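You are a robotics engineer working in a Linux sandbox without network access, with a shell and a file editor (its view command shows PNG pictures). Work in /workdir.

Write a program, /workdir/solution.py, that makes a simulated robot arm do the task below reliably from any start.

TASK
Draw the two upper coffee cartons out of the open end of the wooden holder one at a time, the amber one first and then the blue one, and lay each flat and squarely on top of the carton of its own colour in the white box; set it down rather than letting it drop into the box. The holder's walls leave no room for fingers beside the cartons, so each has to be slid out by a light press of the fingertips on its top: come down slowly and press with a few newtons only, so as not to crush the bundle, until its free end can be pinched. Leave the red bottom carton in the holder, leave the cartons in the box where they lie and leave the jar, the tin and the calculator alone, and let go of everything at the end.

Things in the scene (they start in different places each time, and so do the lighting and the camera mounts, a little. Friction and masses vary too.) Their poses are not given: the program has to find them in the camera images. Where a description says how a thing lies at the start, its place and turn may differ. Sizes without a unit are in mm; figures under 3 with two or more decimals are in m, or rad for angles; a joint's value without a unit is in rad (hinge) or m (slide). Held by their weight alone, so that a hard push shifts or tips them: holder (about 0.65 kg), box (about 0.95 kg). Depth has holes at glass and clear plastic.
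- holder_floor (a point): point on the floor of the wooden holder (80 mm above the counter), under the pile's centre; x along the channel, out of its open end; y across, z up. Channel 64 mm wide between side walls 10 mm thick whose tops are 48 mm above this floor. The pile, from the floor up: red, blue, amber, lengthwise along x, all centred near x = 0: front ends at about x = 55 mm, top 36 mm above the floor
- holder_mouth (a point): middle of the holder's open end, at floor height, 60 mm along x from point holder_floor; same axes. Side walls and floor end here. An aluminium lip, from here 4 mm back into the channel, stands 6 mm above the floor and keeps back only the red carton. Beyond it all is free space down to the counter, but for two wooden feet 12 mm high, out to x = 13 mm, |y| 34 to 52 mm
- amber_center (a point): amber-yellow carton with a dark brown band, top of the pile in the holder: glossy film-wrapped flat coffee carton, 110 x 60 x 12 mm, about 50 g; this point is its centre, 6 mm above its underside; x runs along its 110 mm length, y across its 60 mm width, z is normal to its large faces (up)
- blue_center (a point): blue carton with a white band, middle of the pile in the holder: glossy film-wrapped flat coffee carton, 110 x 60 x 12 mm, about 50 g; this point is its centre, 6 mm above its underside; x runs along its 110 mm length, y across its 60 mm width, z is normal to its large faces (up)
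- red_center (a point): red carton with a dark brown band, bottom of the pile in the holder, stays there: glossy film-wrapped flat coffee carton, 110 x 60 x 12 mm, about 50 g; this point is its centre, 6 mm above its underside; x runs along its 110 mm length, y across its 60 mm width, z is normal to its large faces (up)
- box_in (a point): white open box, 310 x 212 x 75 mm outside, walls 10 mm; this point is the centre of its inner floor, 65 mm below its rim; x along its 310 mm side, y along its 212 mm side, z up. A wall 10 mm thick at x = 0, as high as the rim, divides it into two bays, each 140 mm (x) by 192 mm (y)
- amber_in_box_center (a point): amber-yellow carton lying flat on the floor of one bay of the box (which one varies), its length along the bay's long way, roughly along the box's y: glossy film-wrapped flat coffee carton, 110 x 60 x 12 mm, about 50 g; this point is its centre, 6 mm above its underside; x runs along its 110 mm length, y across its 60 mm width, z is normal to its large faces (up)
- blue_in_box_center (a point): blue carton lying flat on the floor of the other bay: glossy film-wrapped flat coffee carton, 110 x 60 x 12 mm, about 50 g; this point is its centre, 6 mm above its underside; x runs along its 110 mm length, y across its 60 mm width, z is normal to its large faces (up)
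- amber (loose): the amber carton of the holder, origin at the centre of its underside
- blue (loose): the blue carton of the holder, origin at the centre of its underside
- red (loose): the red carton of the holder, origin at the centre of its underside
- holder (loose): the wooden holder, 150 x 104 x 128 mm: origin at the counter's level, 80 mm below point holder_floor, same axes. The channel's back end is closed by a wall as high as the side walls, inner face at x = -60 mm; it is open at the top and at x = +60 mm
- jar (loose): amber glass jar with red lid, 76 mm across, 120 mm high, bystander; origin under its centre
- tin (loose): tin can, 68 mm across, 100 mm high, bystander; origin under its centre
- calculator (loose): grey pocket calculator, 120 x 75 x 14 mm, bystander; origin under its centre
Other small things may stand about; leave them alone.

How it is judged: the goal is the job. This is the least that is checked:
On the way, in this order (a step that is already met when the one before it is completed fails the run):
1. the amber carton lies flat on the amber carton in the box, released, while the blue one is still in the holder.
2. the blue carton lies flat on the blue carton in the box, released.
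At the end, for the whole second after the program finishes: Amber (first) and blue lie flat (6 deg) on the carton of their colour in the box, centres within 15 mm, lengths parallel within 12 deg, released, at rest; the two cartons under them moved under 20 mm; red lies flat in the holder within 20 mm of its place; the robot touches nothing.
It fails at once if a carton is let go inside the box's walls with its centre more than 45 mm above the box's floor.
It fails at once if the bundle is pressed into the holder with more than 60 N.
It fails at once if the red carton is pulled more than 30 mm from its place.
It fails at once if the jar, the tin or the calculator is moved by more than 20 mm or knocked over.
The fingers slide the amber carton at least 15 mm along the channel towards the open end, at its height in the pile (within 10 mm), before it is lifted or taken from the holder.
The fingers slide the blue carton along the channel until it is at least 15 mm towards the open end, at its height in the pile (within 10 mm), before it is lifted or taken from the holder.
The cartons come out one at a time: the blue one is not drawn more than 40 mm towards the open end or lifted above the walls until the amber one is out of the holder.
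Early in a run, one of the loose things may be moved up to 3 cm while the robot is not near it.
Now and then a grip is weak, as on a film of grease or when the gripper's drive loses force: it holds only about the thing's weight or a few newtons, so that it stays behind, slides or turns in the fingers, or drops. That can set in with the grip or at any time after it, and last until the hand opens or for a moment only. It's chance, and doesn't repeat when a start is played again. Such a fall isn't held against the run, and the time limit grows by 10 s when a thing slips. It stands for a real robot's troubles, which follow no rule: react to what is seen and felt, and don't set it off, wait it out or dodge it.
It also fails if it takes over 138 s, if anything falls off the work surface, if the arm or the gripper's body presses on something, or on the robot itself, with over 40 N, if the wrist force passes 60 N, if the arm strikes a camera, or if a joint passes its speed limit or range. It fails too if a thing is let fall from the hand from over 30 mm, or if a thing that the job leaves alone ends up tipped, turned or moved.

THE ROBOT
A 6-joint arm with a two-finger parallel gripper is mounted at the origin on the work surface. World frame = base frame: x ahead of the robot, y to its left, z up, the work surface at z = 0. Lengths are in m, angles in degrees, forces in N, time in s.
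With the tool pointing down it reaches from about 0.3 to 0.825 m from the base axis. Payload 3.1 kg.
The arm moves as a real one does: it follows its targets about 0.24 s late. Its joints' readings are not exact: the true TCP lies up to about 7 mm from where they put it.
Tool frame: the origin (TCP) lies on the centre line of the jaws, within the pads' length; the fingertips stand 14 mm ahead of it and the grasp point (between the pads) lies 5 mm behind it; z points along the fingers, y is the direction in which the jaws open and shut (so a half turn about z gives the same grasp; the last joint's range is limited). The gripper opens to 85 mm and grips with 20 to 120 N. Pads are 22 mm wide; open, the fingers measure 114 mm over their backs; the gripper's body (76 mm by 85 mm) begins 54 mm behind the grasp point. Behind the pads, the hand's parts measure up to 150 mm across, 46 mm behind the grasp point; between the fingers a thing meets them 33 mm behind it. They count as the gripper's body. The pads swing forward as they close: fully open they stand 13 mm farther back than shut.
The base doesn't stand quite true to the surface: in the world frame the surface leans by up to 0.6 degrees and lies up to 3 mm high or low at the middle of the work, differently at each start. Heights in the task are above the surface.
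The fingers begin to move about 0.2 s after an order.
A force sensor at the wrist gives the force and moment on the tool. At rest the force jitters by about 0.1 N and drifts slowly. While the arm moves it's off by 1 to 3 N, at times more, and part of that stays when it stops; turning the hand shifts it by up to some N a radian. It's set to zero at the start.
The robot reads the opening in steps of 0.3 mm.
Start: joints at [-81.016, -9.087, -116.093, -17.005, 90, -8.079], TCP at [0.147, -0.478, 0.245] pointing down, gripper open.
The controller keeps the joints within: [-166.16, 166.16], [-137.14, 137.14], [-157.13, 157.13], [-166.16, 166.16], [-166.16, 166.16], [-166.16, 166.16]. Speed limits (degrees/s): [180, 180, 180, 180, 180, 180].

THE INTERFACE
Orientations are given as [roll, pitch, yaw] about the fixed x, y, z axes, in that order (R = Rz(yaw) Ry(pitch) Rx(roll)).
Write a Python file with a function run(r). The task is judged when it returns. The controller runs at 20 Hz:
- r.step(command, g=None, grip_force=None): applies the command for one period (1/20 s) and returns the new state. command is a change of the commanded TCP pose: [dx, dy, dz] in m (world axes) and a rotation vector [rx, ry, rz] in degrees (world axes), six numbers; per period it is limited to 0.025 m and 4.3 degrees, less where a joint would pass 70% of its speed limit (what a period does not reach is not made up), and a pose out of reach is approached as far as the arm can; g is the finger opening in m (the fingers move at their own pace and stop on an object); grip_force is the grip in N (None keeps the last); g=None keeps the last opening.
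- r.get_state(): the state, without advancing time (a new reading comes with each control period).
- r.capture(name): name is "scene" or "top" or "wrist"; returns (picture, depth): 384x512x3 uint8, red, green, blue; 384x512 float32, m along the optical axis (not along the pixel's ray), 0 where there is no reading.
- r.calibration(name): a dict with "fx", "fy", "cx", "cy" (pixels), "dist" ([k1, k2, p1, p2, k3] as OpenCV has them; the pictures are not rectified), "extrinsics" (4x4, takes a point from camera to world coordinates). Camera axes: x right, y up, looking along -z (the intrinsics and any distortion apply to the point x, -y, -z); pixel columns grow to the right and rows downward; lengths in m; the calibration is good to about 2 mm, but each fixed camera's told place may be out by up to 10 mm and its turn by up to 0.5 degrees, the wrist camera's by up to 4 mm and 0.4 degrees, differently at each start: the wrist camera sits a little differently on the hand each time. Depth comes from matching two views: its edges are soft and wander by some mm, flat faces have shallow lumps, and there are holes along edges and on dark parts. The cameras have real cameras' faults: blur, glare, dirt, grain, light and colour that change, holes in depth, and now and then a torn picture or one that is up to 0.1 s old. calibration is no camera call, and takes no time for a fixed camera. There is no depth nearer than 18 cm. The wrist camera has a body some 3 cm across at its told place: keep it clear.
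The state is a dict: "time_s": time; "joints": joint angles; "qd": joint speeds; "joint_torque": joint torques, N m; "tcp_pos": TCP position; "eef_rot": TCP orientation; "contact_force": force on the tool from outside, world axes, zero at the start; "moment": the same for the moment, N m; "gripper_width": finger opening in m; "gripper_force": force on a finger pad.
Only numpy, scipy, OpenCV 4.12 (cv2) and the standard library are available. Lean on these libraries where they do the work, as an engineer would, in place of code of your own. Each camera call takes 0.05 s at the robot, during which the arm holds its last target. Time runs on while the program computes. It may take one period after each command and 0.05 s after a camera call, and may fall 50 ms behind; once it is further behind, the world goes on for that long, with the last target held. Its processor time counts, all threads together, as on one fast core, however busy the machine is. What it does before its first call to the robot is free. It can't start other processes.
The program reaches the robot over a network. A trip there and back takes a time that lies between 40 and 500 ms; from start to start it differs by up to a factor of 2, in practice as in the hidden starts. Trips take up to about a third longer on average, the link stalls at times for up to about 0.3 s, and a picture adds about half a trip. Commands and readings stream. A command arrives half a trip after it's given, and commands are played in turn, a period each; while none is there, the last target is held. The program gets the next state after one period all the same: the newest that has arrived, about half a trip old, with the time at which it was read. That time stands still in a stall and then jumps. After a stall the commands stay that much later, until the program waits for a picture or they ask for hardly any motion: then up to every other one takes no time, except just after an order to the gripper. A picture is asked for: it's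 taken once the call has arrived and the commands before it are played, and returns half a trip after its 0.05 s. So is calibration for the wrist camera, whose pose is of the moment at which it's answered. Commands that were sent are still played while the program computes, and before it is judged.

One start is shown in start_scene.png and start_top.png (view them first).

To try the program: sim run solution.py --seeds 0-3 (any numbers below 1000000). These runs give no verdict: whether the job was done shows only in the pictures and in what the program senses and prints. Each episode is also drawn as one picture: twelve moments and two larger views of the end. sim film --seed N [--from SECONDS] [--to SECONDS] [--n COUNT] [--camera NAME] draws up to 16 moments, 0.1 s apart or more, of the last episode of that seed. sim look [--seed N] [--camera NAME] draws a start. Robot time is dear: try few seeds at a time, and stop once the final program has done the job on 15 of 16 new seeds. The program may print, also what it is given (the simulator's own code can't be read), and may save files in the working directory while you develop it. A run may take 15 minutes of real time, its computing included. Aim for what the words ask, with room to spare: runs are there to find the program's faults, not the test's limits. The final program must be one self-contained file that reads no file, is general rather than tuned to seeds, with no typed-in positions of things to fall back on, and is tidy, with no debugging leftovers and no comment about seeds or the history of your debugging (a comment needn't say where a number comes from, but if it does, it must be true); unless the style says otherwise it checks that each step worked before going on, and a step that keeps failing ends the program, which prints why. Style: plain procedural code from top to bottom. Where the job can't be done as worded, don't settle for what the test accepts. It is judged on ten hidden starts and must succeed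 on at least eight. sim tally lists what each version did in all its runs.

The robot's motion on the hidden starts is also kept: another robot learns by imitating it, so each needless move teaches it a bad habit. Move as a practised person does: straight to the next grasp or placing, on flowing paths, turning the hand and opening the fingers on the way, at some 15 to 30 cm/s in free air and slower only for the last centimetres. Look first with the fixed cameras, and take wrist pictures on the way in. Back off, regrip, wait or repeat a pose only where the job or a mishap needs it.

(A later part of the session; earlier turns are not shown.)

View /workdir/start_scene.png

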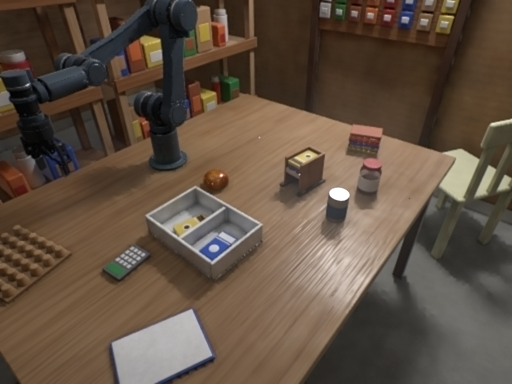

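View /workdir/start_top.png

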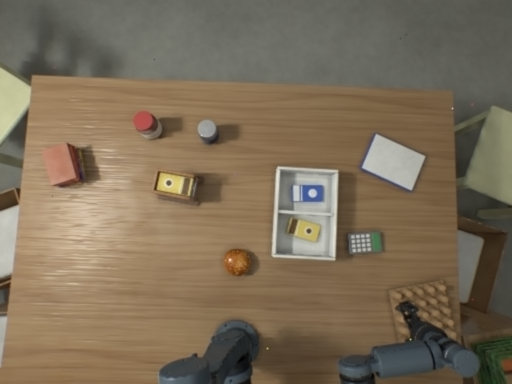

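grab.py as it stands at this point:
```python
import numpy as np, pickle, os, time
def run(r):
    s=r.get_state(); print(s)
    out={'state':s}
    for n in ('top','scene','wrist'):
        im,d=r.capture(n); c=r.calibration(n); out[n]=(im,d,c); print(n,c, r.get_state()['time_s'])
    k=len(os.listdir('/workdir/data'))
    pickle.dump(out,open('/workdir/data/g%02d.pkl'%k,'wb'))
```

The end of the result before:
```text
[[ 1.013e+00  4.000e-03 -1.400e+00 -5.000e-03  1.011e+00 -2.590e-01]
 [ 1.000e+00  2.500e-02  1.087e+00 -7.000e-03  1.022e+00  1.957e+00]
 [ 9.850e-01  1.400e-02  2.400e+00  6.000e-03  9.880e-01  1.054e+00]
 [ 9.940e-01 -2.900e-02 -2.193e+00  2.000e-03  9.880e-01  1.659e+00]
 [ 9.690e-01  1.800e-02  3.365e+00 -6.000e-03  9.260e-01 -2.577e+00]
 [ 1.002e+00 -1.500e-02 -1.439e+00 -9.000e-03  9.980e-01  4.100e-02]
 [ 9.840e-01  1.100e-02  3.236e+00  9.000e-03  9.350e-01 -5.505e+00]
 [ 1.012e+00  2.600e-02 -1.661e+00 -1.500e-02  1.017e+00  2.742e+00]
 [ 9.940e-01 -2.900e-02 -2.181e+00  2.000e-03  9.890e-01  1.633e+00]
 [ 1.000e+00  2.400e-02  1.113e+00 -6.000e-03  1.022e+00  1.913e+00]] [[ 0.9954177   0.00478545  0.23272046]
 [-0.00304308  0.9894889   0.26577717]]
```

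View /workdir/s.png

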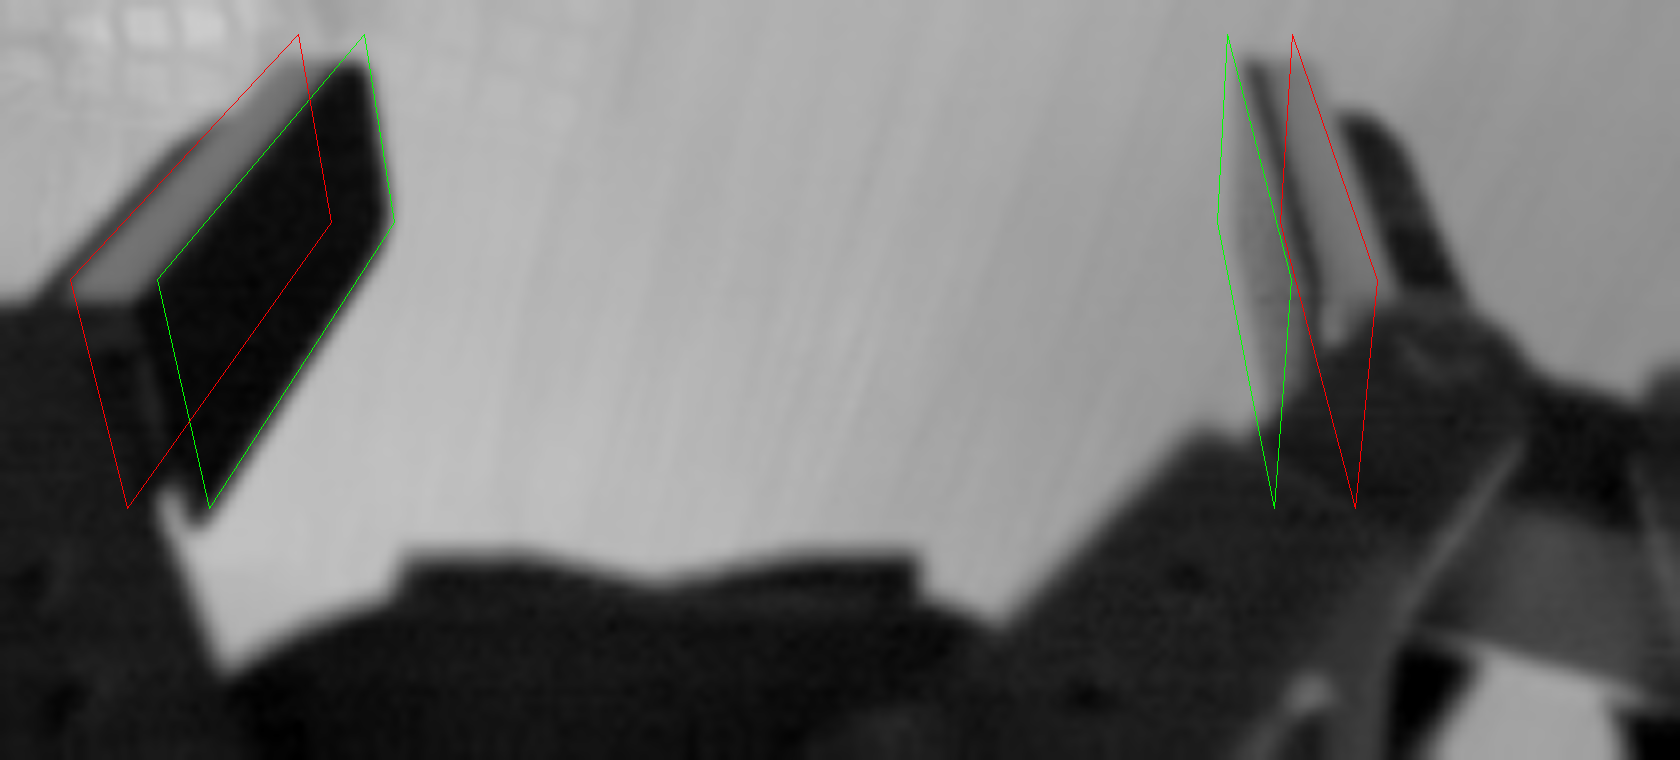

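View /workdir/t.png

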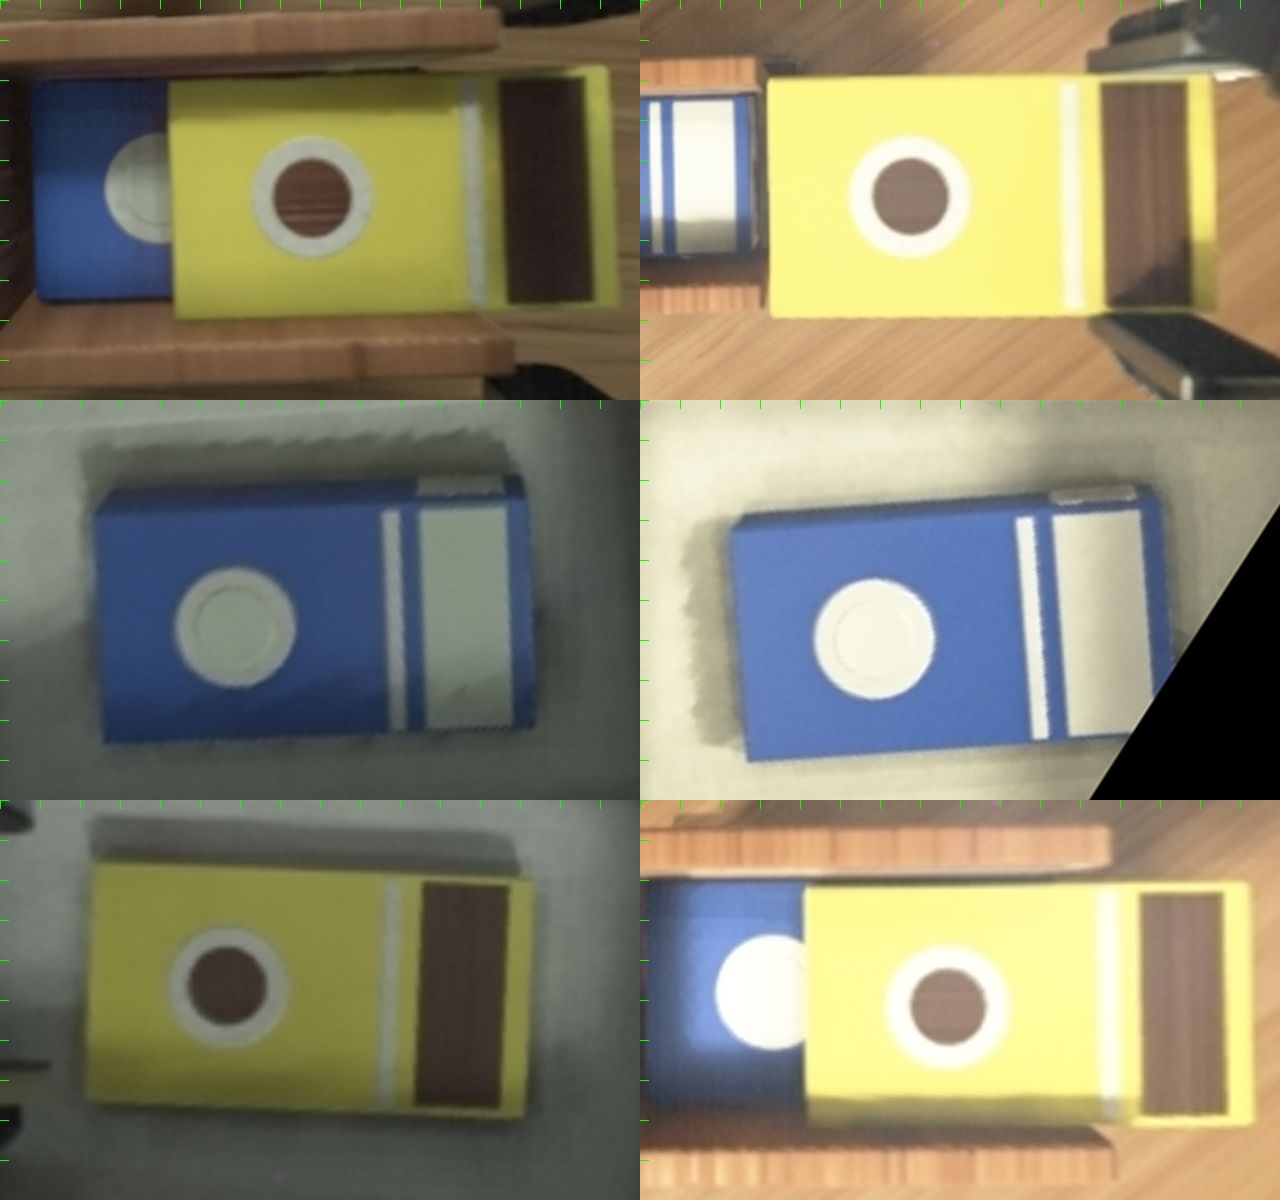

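```bash
cd /workdir; cat > p1.py <<'E'
"""Slide the two upper coffee cartons out of the holder and lay each on its twin in the box.

The top camera finds the holder and the box; the wrist camera refines every pose on the way in.
Poses are 4x4 matrices in the world frame. A carton's frame sits at the centre of its top face,
the holder's at the centre of its channel, level with the tops of its walls.
"""
from types import SimpleNamespace

import cv2
import numpy as np
from scipy.ndimage import convolve1d
from scipy.optimize import least_squares
from scipy.spatial.transform import Rotation

MM = 0.001
DT = 0.05
UP = np.array([0.0, 0.0, 1.0])

# The things
THICK = 12 * MM
HOLDER_TOP = 128 * MM
MOUTH = 60 * MM
PILE_DEPTH = {'amber': 12 * MM, 'blue': 24 * MM, 'red': 36 * MM}   # top face below the walls' tops
BOX_RIM = 75 * MM
BOX_FLOOR = 10 * MM
INKS = {   # RGB of the face, the band and the dot
    'amber': ((215, 205, 70), (85, 60, 50), (105, 70, 55)),
    'blue': ((65, 100, 170), (205, 205, 195), (215, 215, 205)),
    'red': ((185, 55, 50), (85, 60, 50), (105, 70, 55)),
}
WHITE = (215, 215, 205)


class Failure(Exception):
    """A step that cannot be completed."""


# ---------------------------------------------------------------- geometry

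def frame(pos, yaw=0.0, pitch=0.0, roll=0.0):
    T = np.eye(4)
    T[:3, :3] = Rotation.from_euler('xyz', [roll, pitch, yaw], degrees=True).as_matrix()
    T[:3, 3] = pos
    return T


def apply(T, points):
    return np.asarray(points, float) @ T[:3, :3].T + T[:3, 3]


def yaw_of(T):
    return np.degrees(np.arctan2(T[1, 0], T[0, 0]))


def tilt_of(T):
    return np.degrees(np.arccos(min(1.0, abs(T[2, 2]))))


def wrap(angle, period=360.0):
    return (angle + period / 2) % period - period / 2


# ---------------------------------------------------------------- pictures

def make_view(picture, depth, calib, camera):
    """A picture with its camera model; `camera` is the camera's pose in the robot's convention."""
    K = np.array([[calib['fx'], 0, calib['cx']], [0, calib['fy'], calib['cy']], [0, 0, 1]])
    return SimpleNamespace(rgb=cv2.GaussianBlur(picture.astype(np.float32), (0, 0), 0.6), depth=depth, K=K,
                           dist=np.asarray(calib['dist'], float), pose=camera @ np.diag([1.0, -1, -1, 1]))


def project(view, points):
    local = apply(np.linalg.inv(view.pose), points.reshape(-1, 3))
    pixels = cv2.projectPoints(local, np.zeros(3), np.zeros(3), view.K, view.dist)[0]
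    return pixels.reshape(points.shape[:-1] + (2,))


def sample(image, pixels):
    return cv2.remap(image, pixels.astype(np.float32), None, cv2.INTER_LINEAR, borderMode=cv2.BORDER_REPLICATE)


def point_cloud(view, stride=1):
    """World points and colours of the pixels that have depth."""
    v, u = np.nonzero(view.depth[::stride, ::stride] > 0)
    v, u = v * stride, u * stride
    rays = cv2.undistortPoints(np.stack([u, v], -1)[:, None].astype(np.float32), view.K, view.dist)[:, 0]
    return apply(view.pose, np.c_[rays, np.ones(len(u))] * view.depth[v, u, None]), view.rgb[v, u]


def rectify(view, T, half, cell):
    """The picture as it falls on the plane of T: a square raster with x along its columns."""
    n = round(half / cell)
    corners = np.array([[-n, -n], [n, -n], [n, n], [-n, n]], np.float32)
    pixels = project(view, apply(T, np.c_[corners * cell, np.zeros(4)]))
    warp = cv2.getPerspectiveTransform(corners + n, pixels.astype(np.float32))
    return cv2.warpPerspective(view.rgb, warp, (2 * n + 1, 2 * n + 1), flags=cv2.INTER_LINEAR | cv2.WARP_INVERSE_MAP)


def best_match(raster, template, cell, yaws):
    """Slide and turn a template over a raster: the score, and the pose about the raster's centre."""
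    centre = (np.array(raster.shape[1::-1]) - 1) / 2
    best = (-1.0, np.eye(4))
    for yaw in yaws:
        turned = cv2.warpAffine(raster, cv2.getRotationMatrix2D(tuple(centre), float(yaw), 1), raster.shape[1::-1])
        _, score, _, at = cv2.minMaxLoc(cv2.matchTemplate(turned, template, cv2.TM_CCOEFF_NORMED))
        if score > best[0]:
            shift = (at + (np.array(template.shape[1::-1]) - 1) / 2 - centre) * cell
            best = (score, frame([0, 0, 0], yaw) @ frame([*shift, 0]))
    return best


# ---------------------------------------------------------------- edge models

def line(a, b, across, ink, n):
    """Rows of (point, direction across the edge, colour change that way); lengths given in mm."""
    points = np.linspace(a, b, 2 * n + 1)[1::2] * MM
    return np.c_[points, np.tile([*across, *ink], (n, 1))]


def circle(x, radius, ink, n):
    angle = np.arange(n) * 2 * np.pi / n
    out = np.c_[np.cos(angle), np.sin(angle), np.zeros(n)]
    return np.c_[(out * radius + [x, 0, 0]) * MM, out, np.tile(ink, (n, 1))]


def rectangle(x0, x1, y, ink, n_long, n_across):
    return np.vstack([line((x0, y, 0), (x1, y, 0), (0, 1, 0), ink, n_long),
                      line((x0, -y, 0), (x1, -y, 0), (0, -1, 0), ink, n_long),
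                      line((x0, -y, 0), (x0, y, 0), (-1, 0, 0), ink, n_across),
                      line((x1, -y, 0), (x1, y, 0), (1, 0, 0), ink, n_across)])


def carton_edges(colour):
    """The outline of a carton's face and the edges of its print."""
    face, band, dot = (np.array(ink, float) for ink in INKS[colour])
    parts = [rectangle(-55, 55, 30, face.mean() - face, 16, 10), rectangle(27, 49, 28, face - band, 4, 10),
             circle(-20, 15, face - WHITE, 20)]
    if colour != 'blue':
        parts.append(circle(-20, 9.6, WHITE - dot, 16))
    return np.vstack(parts)


def carton_template(colour, cell):
    face, band, dot = INKS[colour]
    y, x = np.mgrid[-29.75:30:0.5, -54.75:55:0.5]
    image = np.full(x.shape + (3,), face, np.float32)
    image[(abs(x - 38) < 11) & (abs(y) < 28)] = band
    image[(abs(x - 20) < 2.2) & (abs(y) < 28)] = WHITE
    image[np.hypot(x + 20, y) < 15] = WHITE
    image[np.hypot(x + 20, y) < 9.6] = dot
    return cv2.resize(image, (round(110 * MM / cell), round(60 * MM / cell)), interpolation=cv2.INTER_AREA)


def holder_edges():
    """The tops of the holder's walls; wood on wood may change colour either way."""
    any_ink = (0, 0, 0)
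    parts = [line((-70, -42, 0), (-70, 42, 0), (1, 0, 0), any_ink, 14),
             line((-60, -32, 0), (-60, 32, 0), (1, 0, 0), any_ink, 14)]
    for side in (-1, 1):
        parts += [line((-70, 42 * side, 0), (60, 42 * side, 0), (0, 1, 0), any_ink, 18),
                  line((-60, 32 * side, 0), (60, 32 * side, 0), (0, 1, 0), any_ink, 18),
                  line((60, 33 * side, 0), (60, 41 * side, 0), (1, 0, 0), any_ink, 4)]
    return np.vstack(parts)


def hand_edges():
    """The dark outline of the open pads and of the palm, in the tool frame."""
    lighter = (1, 1, 1)
    parts = []
    for side in (-1, 1):
        y = 43.4 * side
        parts += [line((-9, y, 1), (7, y, 1), (0, -side, 0), lighter, 10),
                  line((-10.5, y, 0), (-10.5, y, -22), (0, -side, 0), lighter, 10),
                  line((8.2, y + side, 1), (8.2, y + 5 * side, 1), (1, 0, 0), lighter, 4),
                  line((PX, 9.5 * side, PZ), (PX, 16 * side, PZ), (1, 0, 0), lighter, 6)]
    return np.vstack(parts)
PX,PZ=-12.7,-38

def fit_edges(view, T, edges, play, reaches=(5, 3, 2)):
    """Refine the pose T of an edge model. `play` is how far it may be off along and about its own
    axes (mm, degrees). Returns the pose and the share of its edge points that were found in place."""
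    points, across, ink = edges[:, :3], edges[:, 3:6], edges[:, 6:]
    signed = ink.any(axis=1)
    ink = ink / np.maximum(np.linalg.norm(ink, axis=1, keepdims=True), 1e-9)
    height, width = view.depth.shape

    def moved(p):
        p = p * play
        return T @ frame(p[:3] * MM, p[5], p[4], p[3])

    p = np.zeros(6)
    for reach in reaches:
        pose = moved(p)
        at = project(view, apply(pose, points))
        along = project(view, apply(pose, points + MM * np.cross(across, UP))) - at
        outward = project(view, apply(pose, points + MM * across)) - at
        normal = along[:, ::-1] * [1, -1] / np.linalg.norm(along, axis=1, keepdims=True)
        normal *= np.sign((normal * outward).sum(1))[:, None]
        steps = np.arange(-reach - 0.75, reach + 1, 0.25)
        profile = sample(view.rgb, at[:, None] + steps[None, :, None] * normal[:, None])
        change, steps = profile[:, 6:] - profile[:, :-6], steps[3:-3]
        strength = np.where(signed[:, None], (change * ink[:, None]).sum(2), np.linalg.norm(change, axis=2))
        peak = np.argmax(strength * (1 - 0.4 * (steps / reach) ** 2 * (reach > 2)), axis=1)
        top = strength[np.arange(len(peak)), peak]
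        seen = (top > 6) & (abs(steps[peak]) < reach) & ((at > 2) & (at < [width - 3, height - 3])).all(1)
        found = at + steps[peak, None] * normal
        weight = seen * np.sqrt(np.clip(top, 0, 30) / 30)

        def misses(p):
            return ((project(view, apply(moved(p), points)) - found) * normal).sum(1)

        p = least_squares(lambda p: np.r_[weight * misses(p), 0.5 * p], p, loss='soft_l1', f_scale=reach / 6,
                          diff_step=None, xtol=1e-2, ftol=1e-2, max_nfev=6).x
    return moved(p), np.mean(seen & (abs(misses(p)) < 1))


# ---------------------------------------------------------------- finding things

def find_carton(view, colour, guess, radius, yaws, play=(20, 20, 5, 1, 1, 10)):
    """Look for a carton's print in the plane of `guess`. Returns its pose, or None."""
    cell = 2 * MM
    score, shift = best_match(rectify(view, guess, 64 * MM + radius, cell), carton_template(colour, cell), cell, yaws)
    pose, share = fit_edges(view, guess @ shift, carton_edges(colour), np.array(play), (3, 2, 2))
    DBG.append(('carton',colour,round(score,2),round(share,2),pose))
    return pose if score > 0.55 and share > 0.5 else None
DBG=[]

def height_map(points, T, half, cell):
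    """The highest point in each cell of a square raster about T, with small holes closed."""
    n = round(half / cell)
    local = apply(np.linalg.inv(T), points)
    index = np.round(local[:, :2] / cell).astype(int) + n
    inside = ((index >= 0) & (index <= 2 * n)).all(1)
    raster = np.full((2 * n + 1, 2 * n + 1), -1.0, np.float32)
    np.maximum.at(raster, (index[inside, 1], index[inside, 0]), local[inside, 2].astype(np.float32))
    return np.maximum(np.where(raster > -1, raster, cv2.dilate(raster, np.ones((3, 3)))), 0)


def counter_frame(points):
    """The counter's plane, with its origin in the middle of the arm's workspace."""
    middle = np.array([0.5, 0.0])
    near = points[(abs(points[:, :2] - middle) < [0.3, 0.55]).all(1)][::7]
    design, plane = np.c_[near[:, :2] - middle, np.ones(len(near))], np.zeros(3)
    for band in (30 * MM, 10 * MM, 5 * MM):
        flat = abs(near[:, 2] - design @ plane) < band
        plane = np.linalg.lstsq(design[flat], near[flat, 2], rcond=None)[0]
    return frame([*middle, plane[2]], 0, -np.degrees(plane[0]), np.degrees(plane[1]))


def survey(view):
    """Rough poses of the holder, the box and the cartons in it, from the top camera."""
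    points = point_cloud(view)[0]
    counter = counter_frame(points)
    cell = 5 * MM
    heights = height_map(points, counter, 0.55, cell)

    y, x = np.mgrid[-120:121:5, -170:171:5]
    rim = (abs(x) <= 155) & (abs(y) <= 106) & ((abs(x) >= 145) | (abs(y) >= 96) | (abs(x) <= 5))
    walls = cv2.GaussianBlur((abs(heights - BOX_RIM) < 20 * MM).astype(np.float32), (0, 0), 1.2)
    score, shift = best_match(walls, cv2.GaussianBlur(rim.astype(np.float32), (0, 0), 1.2), cell, range(-90, 90, 4))
    DBG.append(('box',round(score,2)))
    if score < 0.5:
        return None
    box = level(counter @ shift)

    twins = {}
    for side in (-1, 1):
        bay = box @ frame([side * 75 * MM, 0, BOX_FLOOR + THICK], 90)
        patch = rectify(view, bay, 90 * MM, 2.5 * MM)
        matches = {colour: best_match(patch, carton_template(colour, 2.5 * MM), 2.5 * MM,
                                      [turn + end for turn in range(-30, 31, 6) for end in (0, 180)])
                   for colour in ('amber', 'blue')}
        colour = max(matches, key=lambda c: matches[c][0])
        DBG.append(('bay',[round(m[0],2) for m in matches.values()],(matches[colour][1][:2,3]*1000).round(),round(yaw_of(matches[colour][1]))))
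        twins[colour] = bay @ matches[colour][1]

    holders = []
    count, labels = cv2.connectedComponents((abs(heights - 122 * MM) < 17 * MM).astype(np.uint8))
    for label in range(1, count):
        centre, size, angle = cv2.minAreaRect(np.argwhere(labels == label)[:, ::-1].astype(np.float32))
        if 105 * MM < max(size) * cell < 160 * MM and 65 * MM < min(size) * cell < 105 * MM:
            centre = (np.array(centre) - len(heights) // 2) * cell
            block = level(counter @ frame([*centre, HOLDER_TOP], angle + 90 * (size[0] < size[1])))
            patch = rectify(view, block @ frame([0, 0, -PILE_DEPTH['amber']]), 80 * MM, 2.5 * MM)
            score, shift = best_match(patch, carton_template('amber', 2.5 * MM), 2.5 * MM, (0, 180))
            holders.append((score, block,shift))
    if not holders or len(twins) < 2:
        return None
    score,block,shift = max(holders, key=lambda h: h[0])
    local = apply(np.linalg.inv(block), points)
    ends = [np.percentile(local[(abs(local[:, 0] - side * 58 * MM) < 12 * MM) & (abs(local[:, 1]) < 20 * MM), 2], 80) for side in (-1, 1)]
    DBG.append(('holder',[round(h[0],2) for h in holders],round(yaw_of(shift)),(shift[:2,3]*1000).round(),np.round(ends,4)*1000))
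    holder = block @ frame([0, 0, 0], 0 if ends[0] > ends[1] else 180) @ frame([5 * MM, 0, 0])
    return SimpleNamespace(holder=holder, box=box, twins=twins, counter=counter, heights=heights)


def level(T):
    return frame(T[:3, 3], yaw_of(T))
E
cat > t1.py <<'E'
from p1 import *
import pickle,time,glob
cv2.setNumThreads(1)
np.set_printoptions(precision=2,suppress=True,linewidth=200)
def tool(s): return frame(s['tcp_pos'],*s['eef_rot'][::-1])
def draw(v,T,edges,im):
    for u in project(v,apply(T,edges[:,:3])): cv2.circle(im,tuple(((u+.5)*4).astype(int)),1,(0,255,0),-1)
def big(v): return cv2.resize(v.rgb[...,::-1].astype('u1'),None,fx=4,fy=4,interpolation=cv2.INTER_CUBIC)
if __name__=='__main__':
  L=[]
  for k in range(8):
    o=pickle.load(open('data/g%02d.pkl'%k,'rb'));im,d,c=o['top'];t=time.process_time();DBG.clear()
    s=survey(make_view(im,d,c,c['extrinsics']));print(k,'%.2f'%(time.process_time()-t),DBG,s.holder[:3,3],yaw_of(s.holder))
    im,d,c=o['wrist'];X=np.linalg.inv(tool(o['state']))@c['extrinsics'];v=make_view(im,d,c,X);t=time.process_time()
    T,sh=fit_edges(v,np.eye(4),hand_edges(),np.array([3,3,3,.01,.01,.3]),(7,4,2,2));print('   hand',T[:3,3]*1000,yaw_of(T),sh,time.process_time()-t)
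    b=big(v);draw(v,T,hand_edges(),b);L.append(b[880:1280,520:1360])
  cv2.imwrite('t.png',np.vstack([np.hstack(L[i:i+2]) for i in range(0,len(L),2)]))
E
python3 t1.py
```

View /workdir/t.png

```text
Traceback (most recent call last):
  File "/workdir/t1.py", line 13, in <module>
    s=survey(make_view(im,d,c,c['extrinsics']));print(k,'%.2f'%(time.process_time()-t),DBG,s.holder[:3,3],yaw_of(s.holder))
                                                                                           ^^^^^^^^
AttributeError: 'NoneType' object has no attribute 'holder'
```

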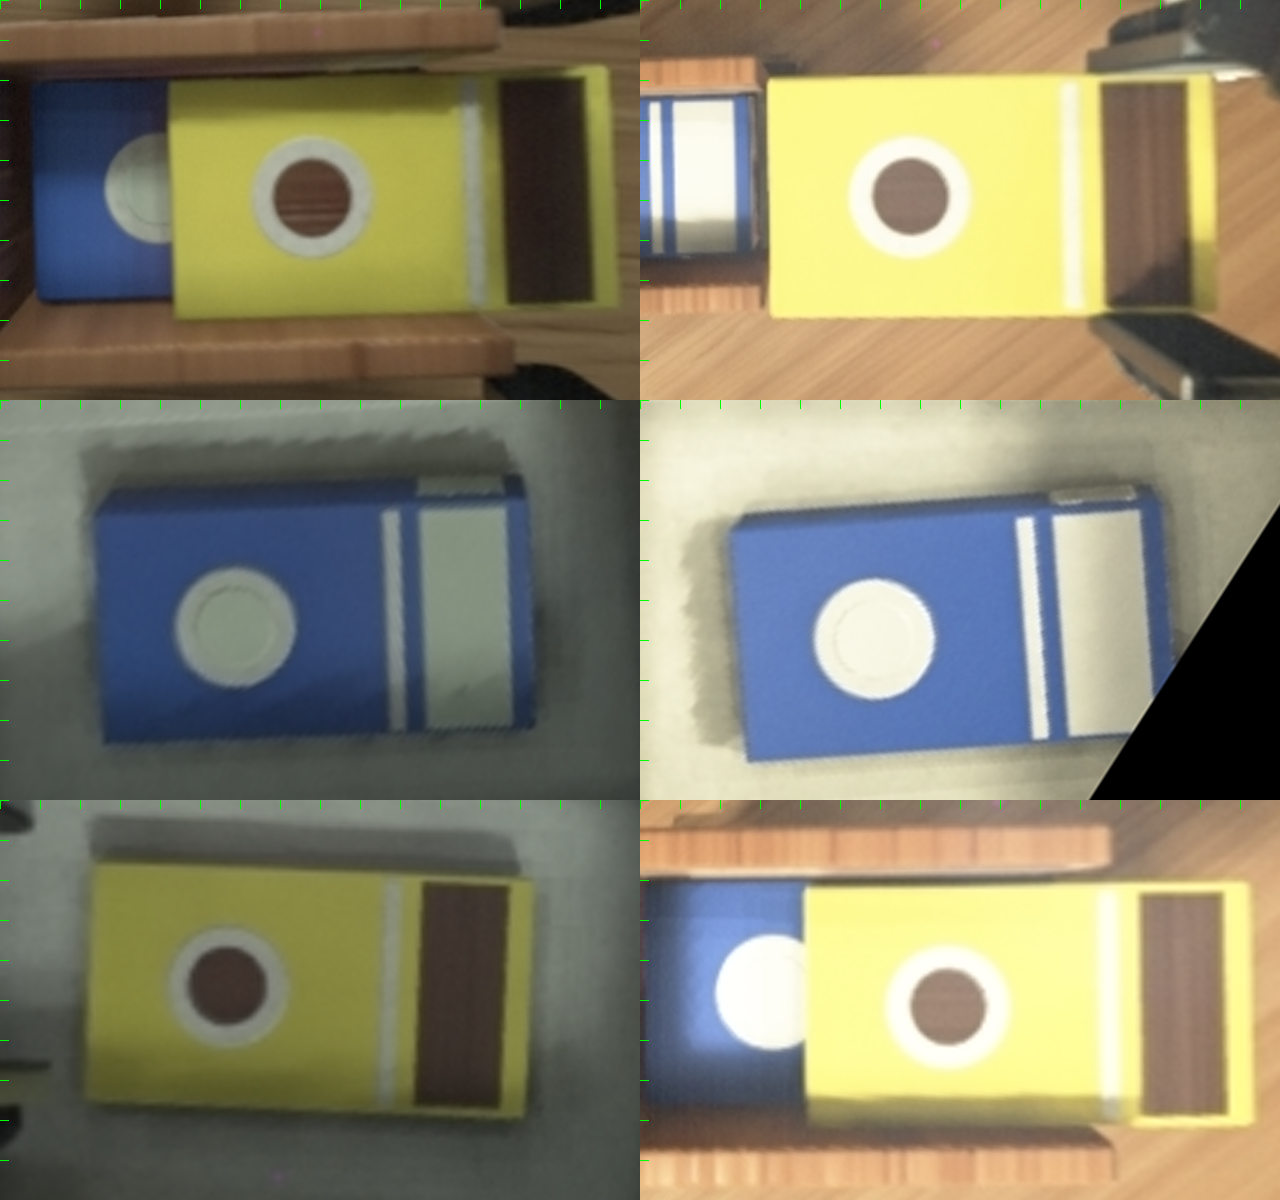

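```bash
cd /workdir; sed -i 's/^PX,PZ=.*/PX,PZ=8.5,-58/' p1.py; sed -i "s/,DBG,s.holder\[:3,3\],yaw_of(s.holder))/,DBG,s and (s.holder[:3,3],yaw_of(s.holder)))/" t1.py; python3 t1.py | sed 's/np.float64//g'
```

View /workdir/t.png

```text
0 1.52 [('box', 1.0), ('bay', [0.48, 0.48], array([-15., -33.]), -174), ('bay', [0.44, 0.4], array([-62., -35.]), 150)] None
   hand [ 1.04  1.57 -1.01] -0.3307451838615763 0.6666666666666666 0.05941236899999991
1 1.51 [('box', 1.0), ('bay', [0.56, 0.39], array([-36.,  14.]), 180), ('bay', [0.55, 0.37], array([-19., -31.]), 180)] None
   hand [-2.15  1.91  0.13] -0.37367849378314616 0.8333333333333334 0.044899365000000024
2 1.11 [('box', 1.0), ('bay', [0.59, 0.43], array([-6., 55.]), 174), ('bay', [0.51, 0.42], array([-17.,  35.]), -174)] None
   hand [-3.74  1.09  2.8 ] 0.15577561316882177 0.9833333333333333 0.02592299800000042
3 1.38 [('box', 1.0), ('bay', [0.54, 0.48], array([-14., -30.]), 174), ('bay', [0.55, 0.42], array([-21., -61.]), 180)] None
   hand [-2.12 -2.27  1.37] -0.45323461795168046 0.9666666666666667 0.04645837000000075
4 1.36 [('box', 1.0), ('bay', [0.47, 0.47], array([ 18., -18.]), 12), ('bay', [0.45, 0.47], array([-6., 46.]), 0)] None
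   hand [1.98 2.3  2.88] -0.2777833746330453 0.5333333333333333 0.04931782000000062
5 1.27 [('box', 1.0), ('bay', [0.58, 0.47], array([ -6., -56.]), 0), ('bay', [0.55, 0.48], array([-1., 34.]), 0)] None
   hand [-0.71 -0.7   1.3 ] -0.2509475629372852 0.85 0.02548108999999954
6 1.02 [('box', 1.0), ('bay', [0.58, 0.41], array([-20.,  39.]), 174), ('bay', [0.67, 0.36], array([ 24., -39.]), 180)] None
   hand [2.29 1.39 4.37] -0.04494380855753928 0.85 0.033497389000000766
7 1.01 [('box', 1.0), ('bay', [0.52, 0.41], array([-14.,  37.]), 30), ('bay', [0.51, 0.47], array([ -6., -61.]), 180)] None
   hand [-0.46  1.7  -0.88] -0.45858085197296417 0.85 0.027776150999999416
```

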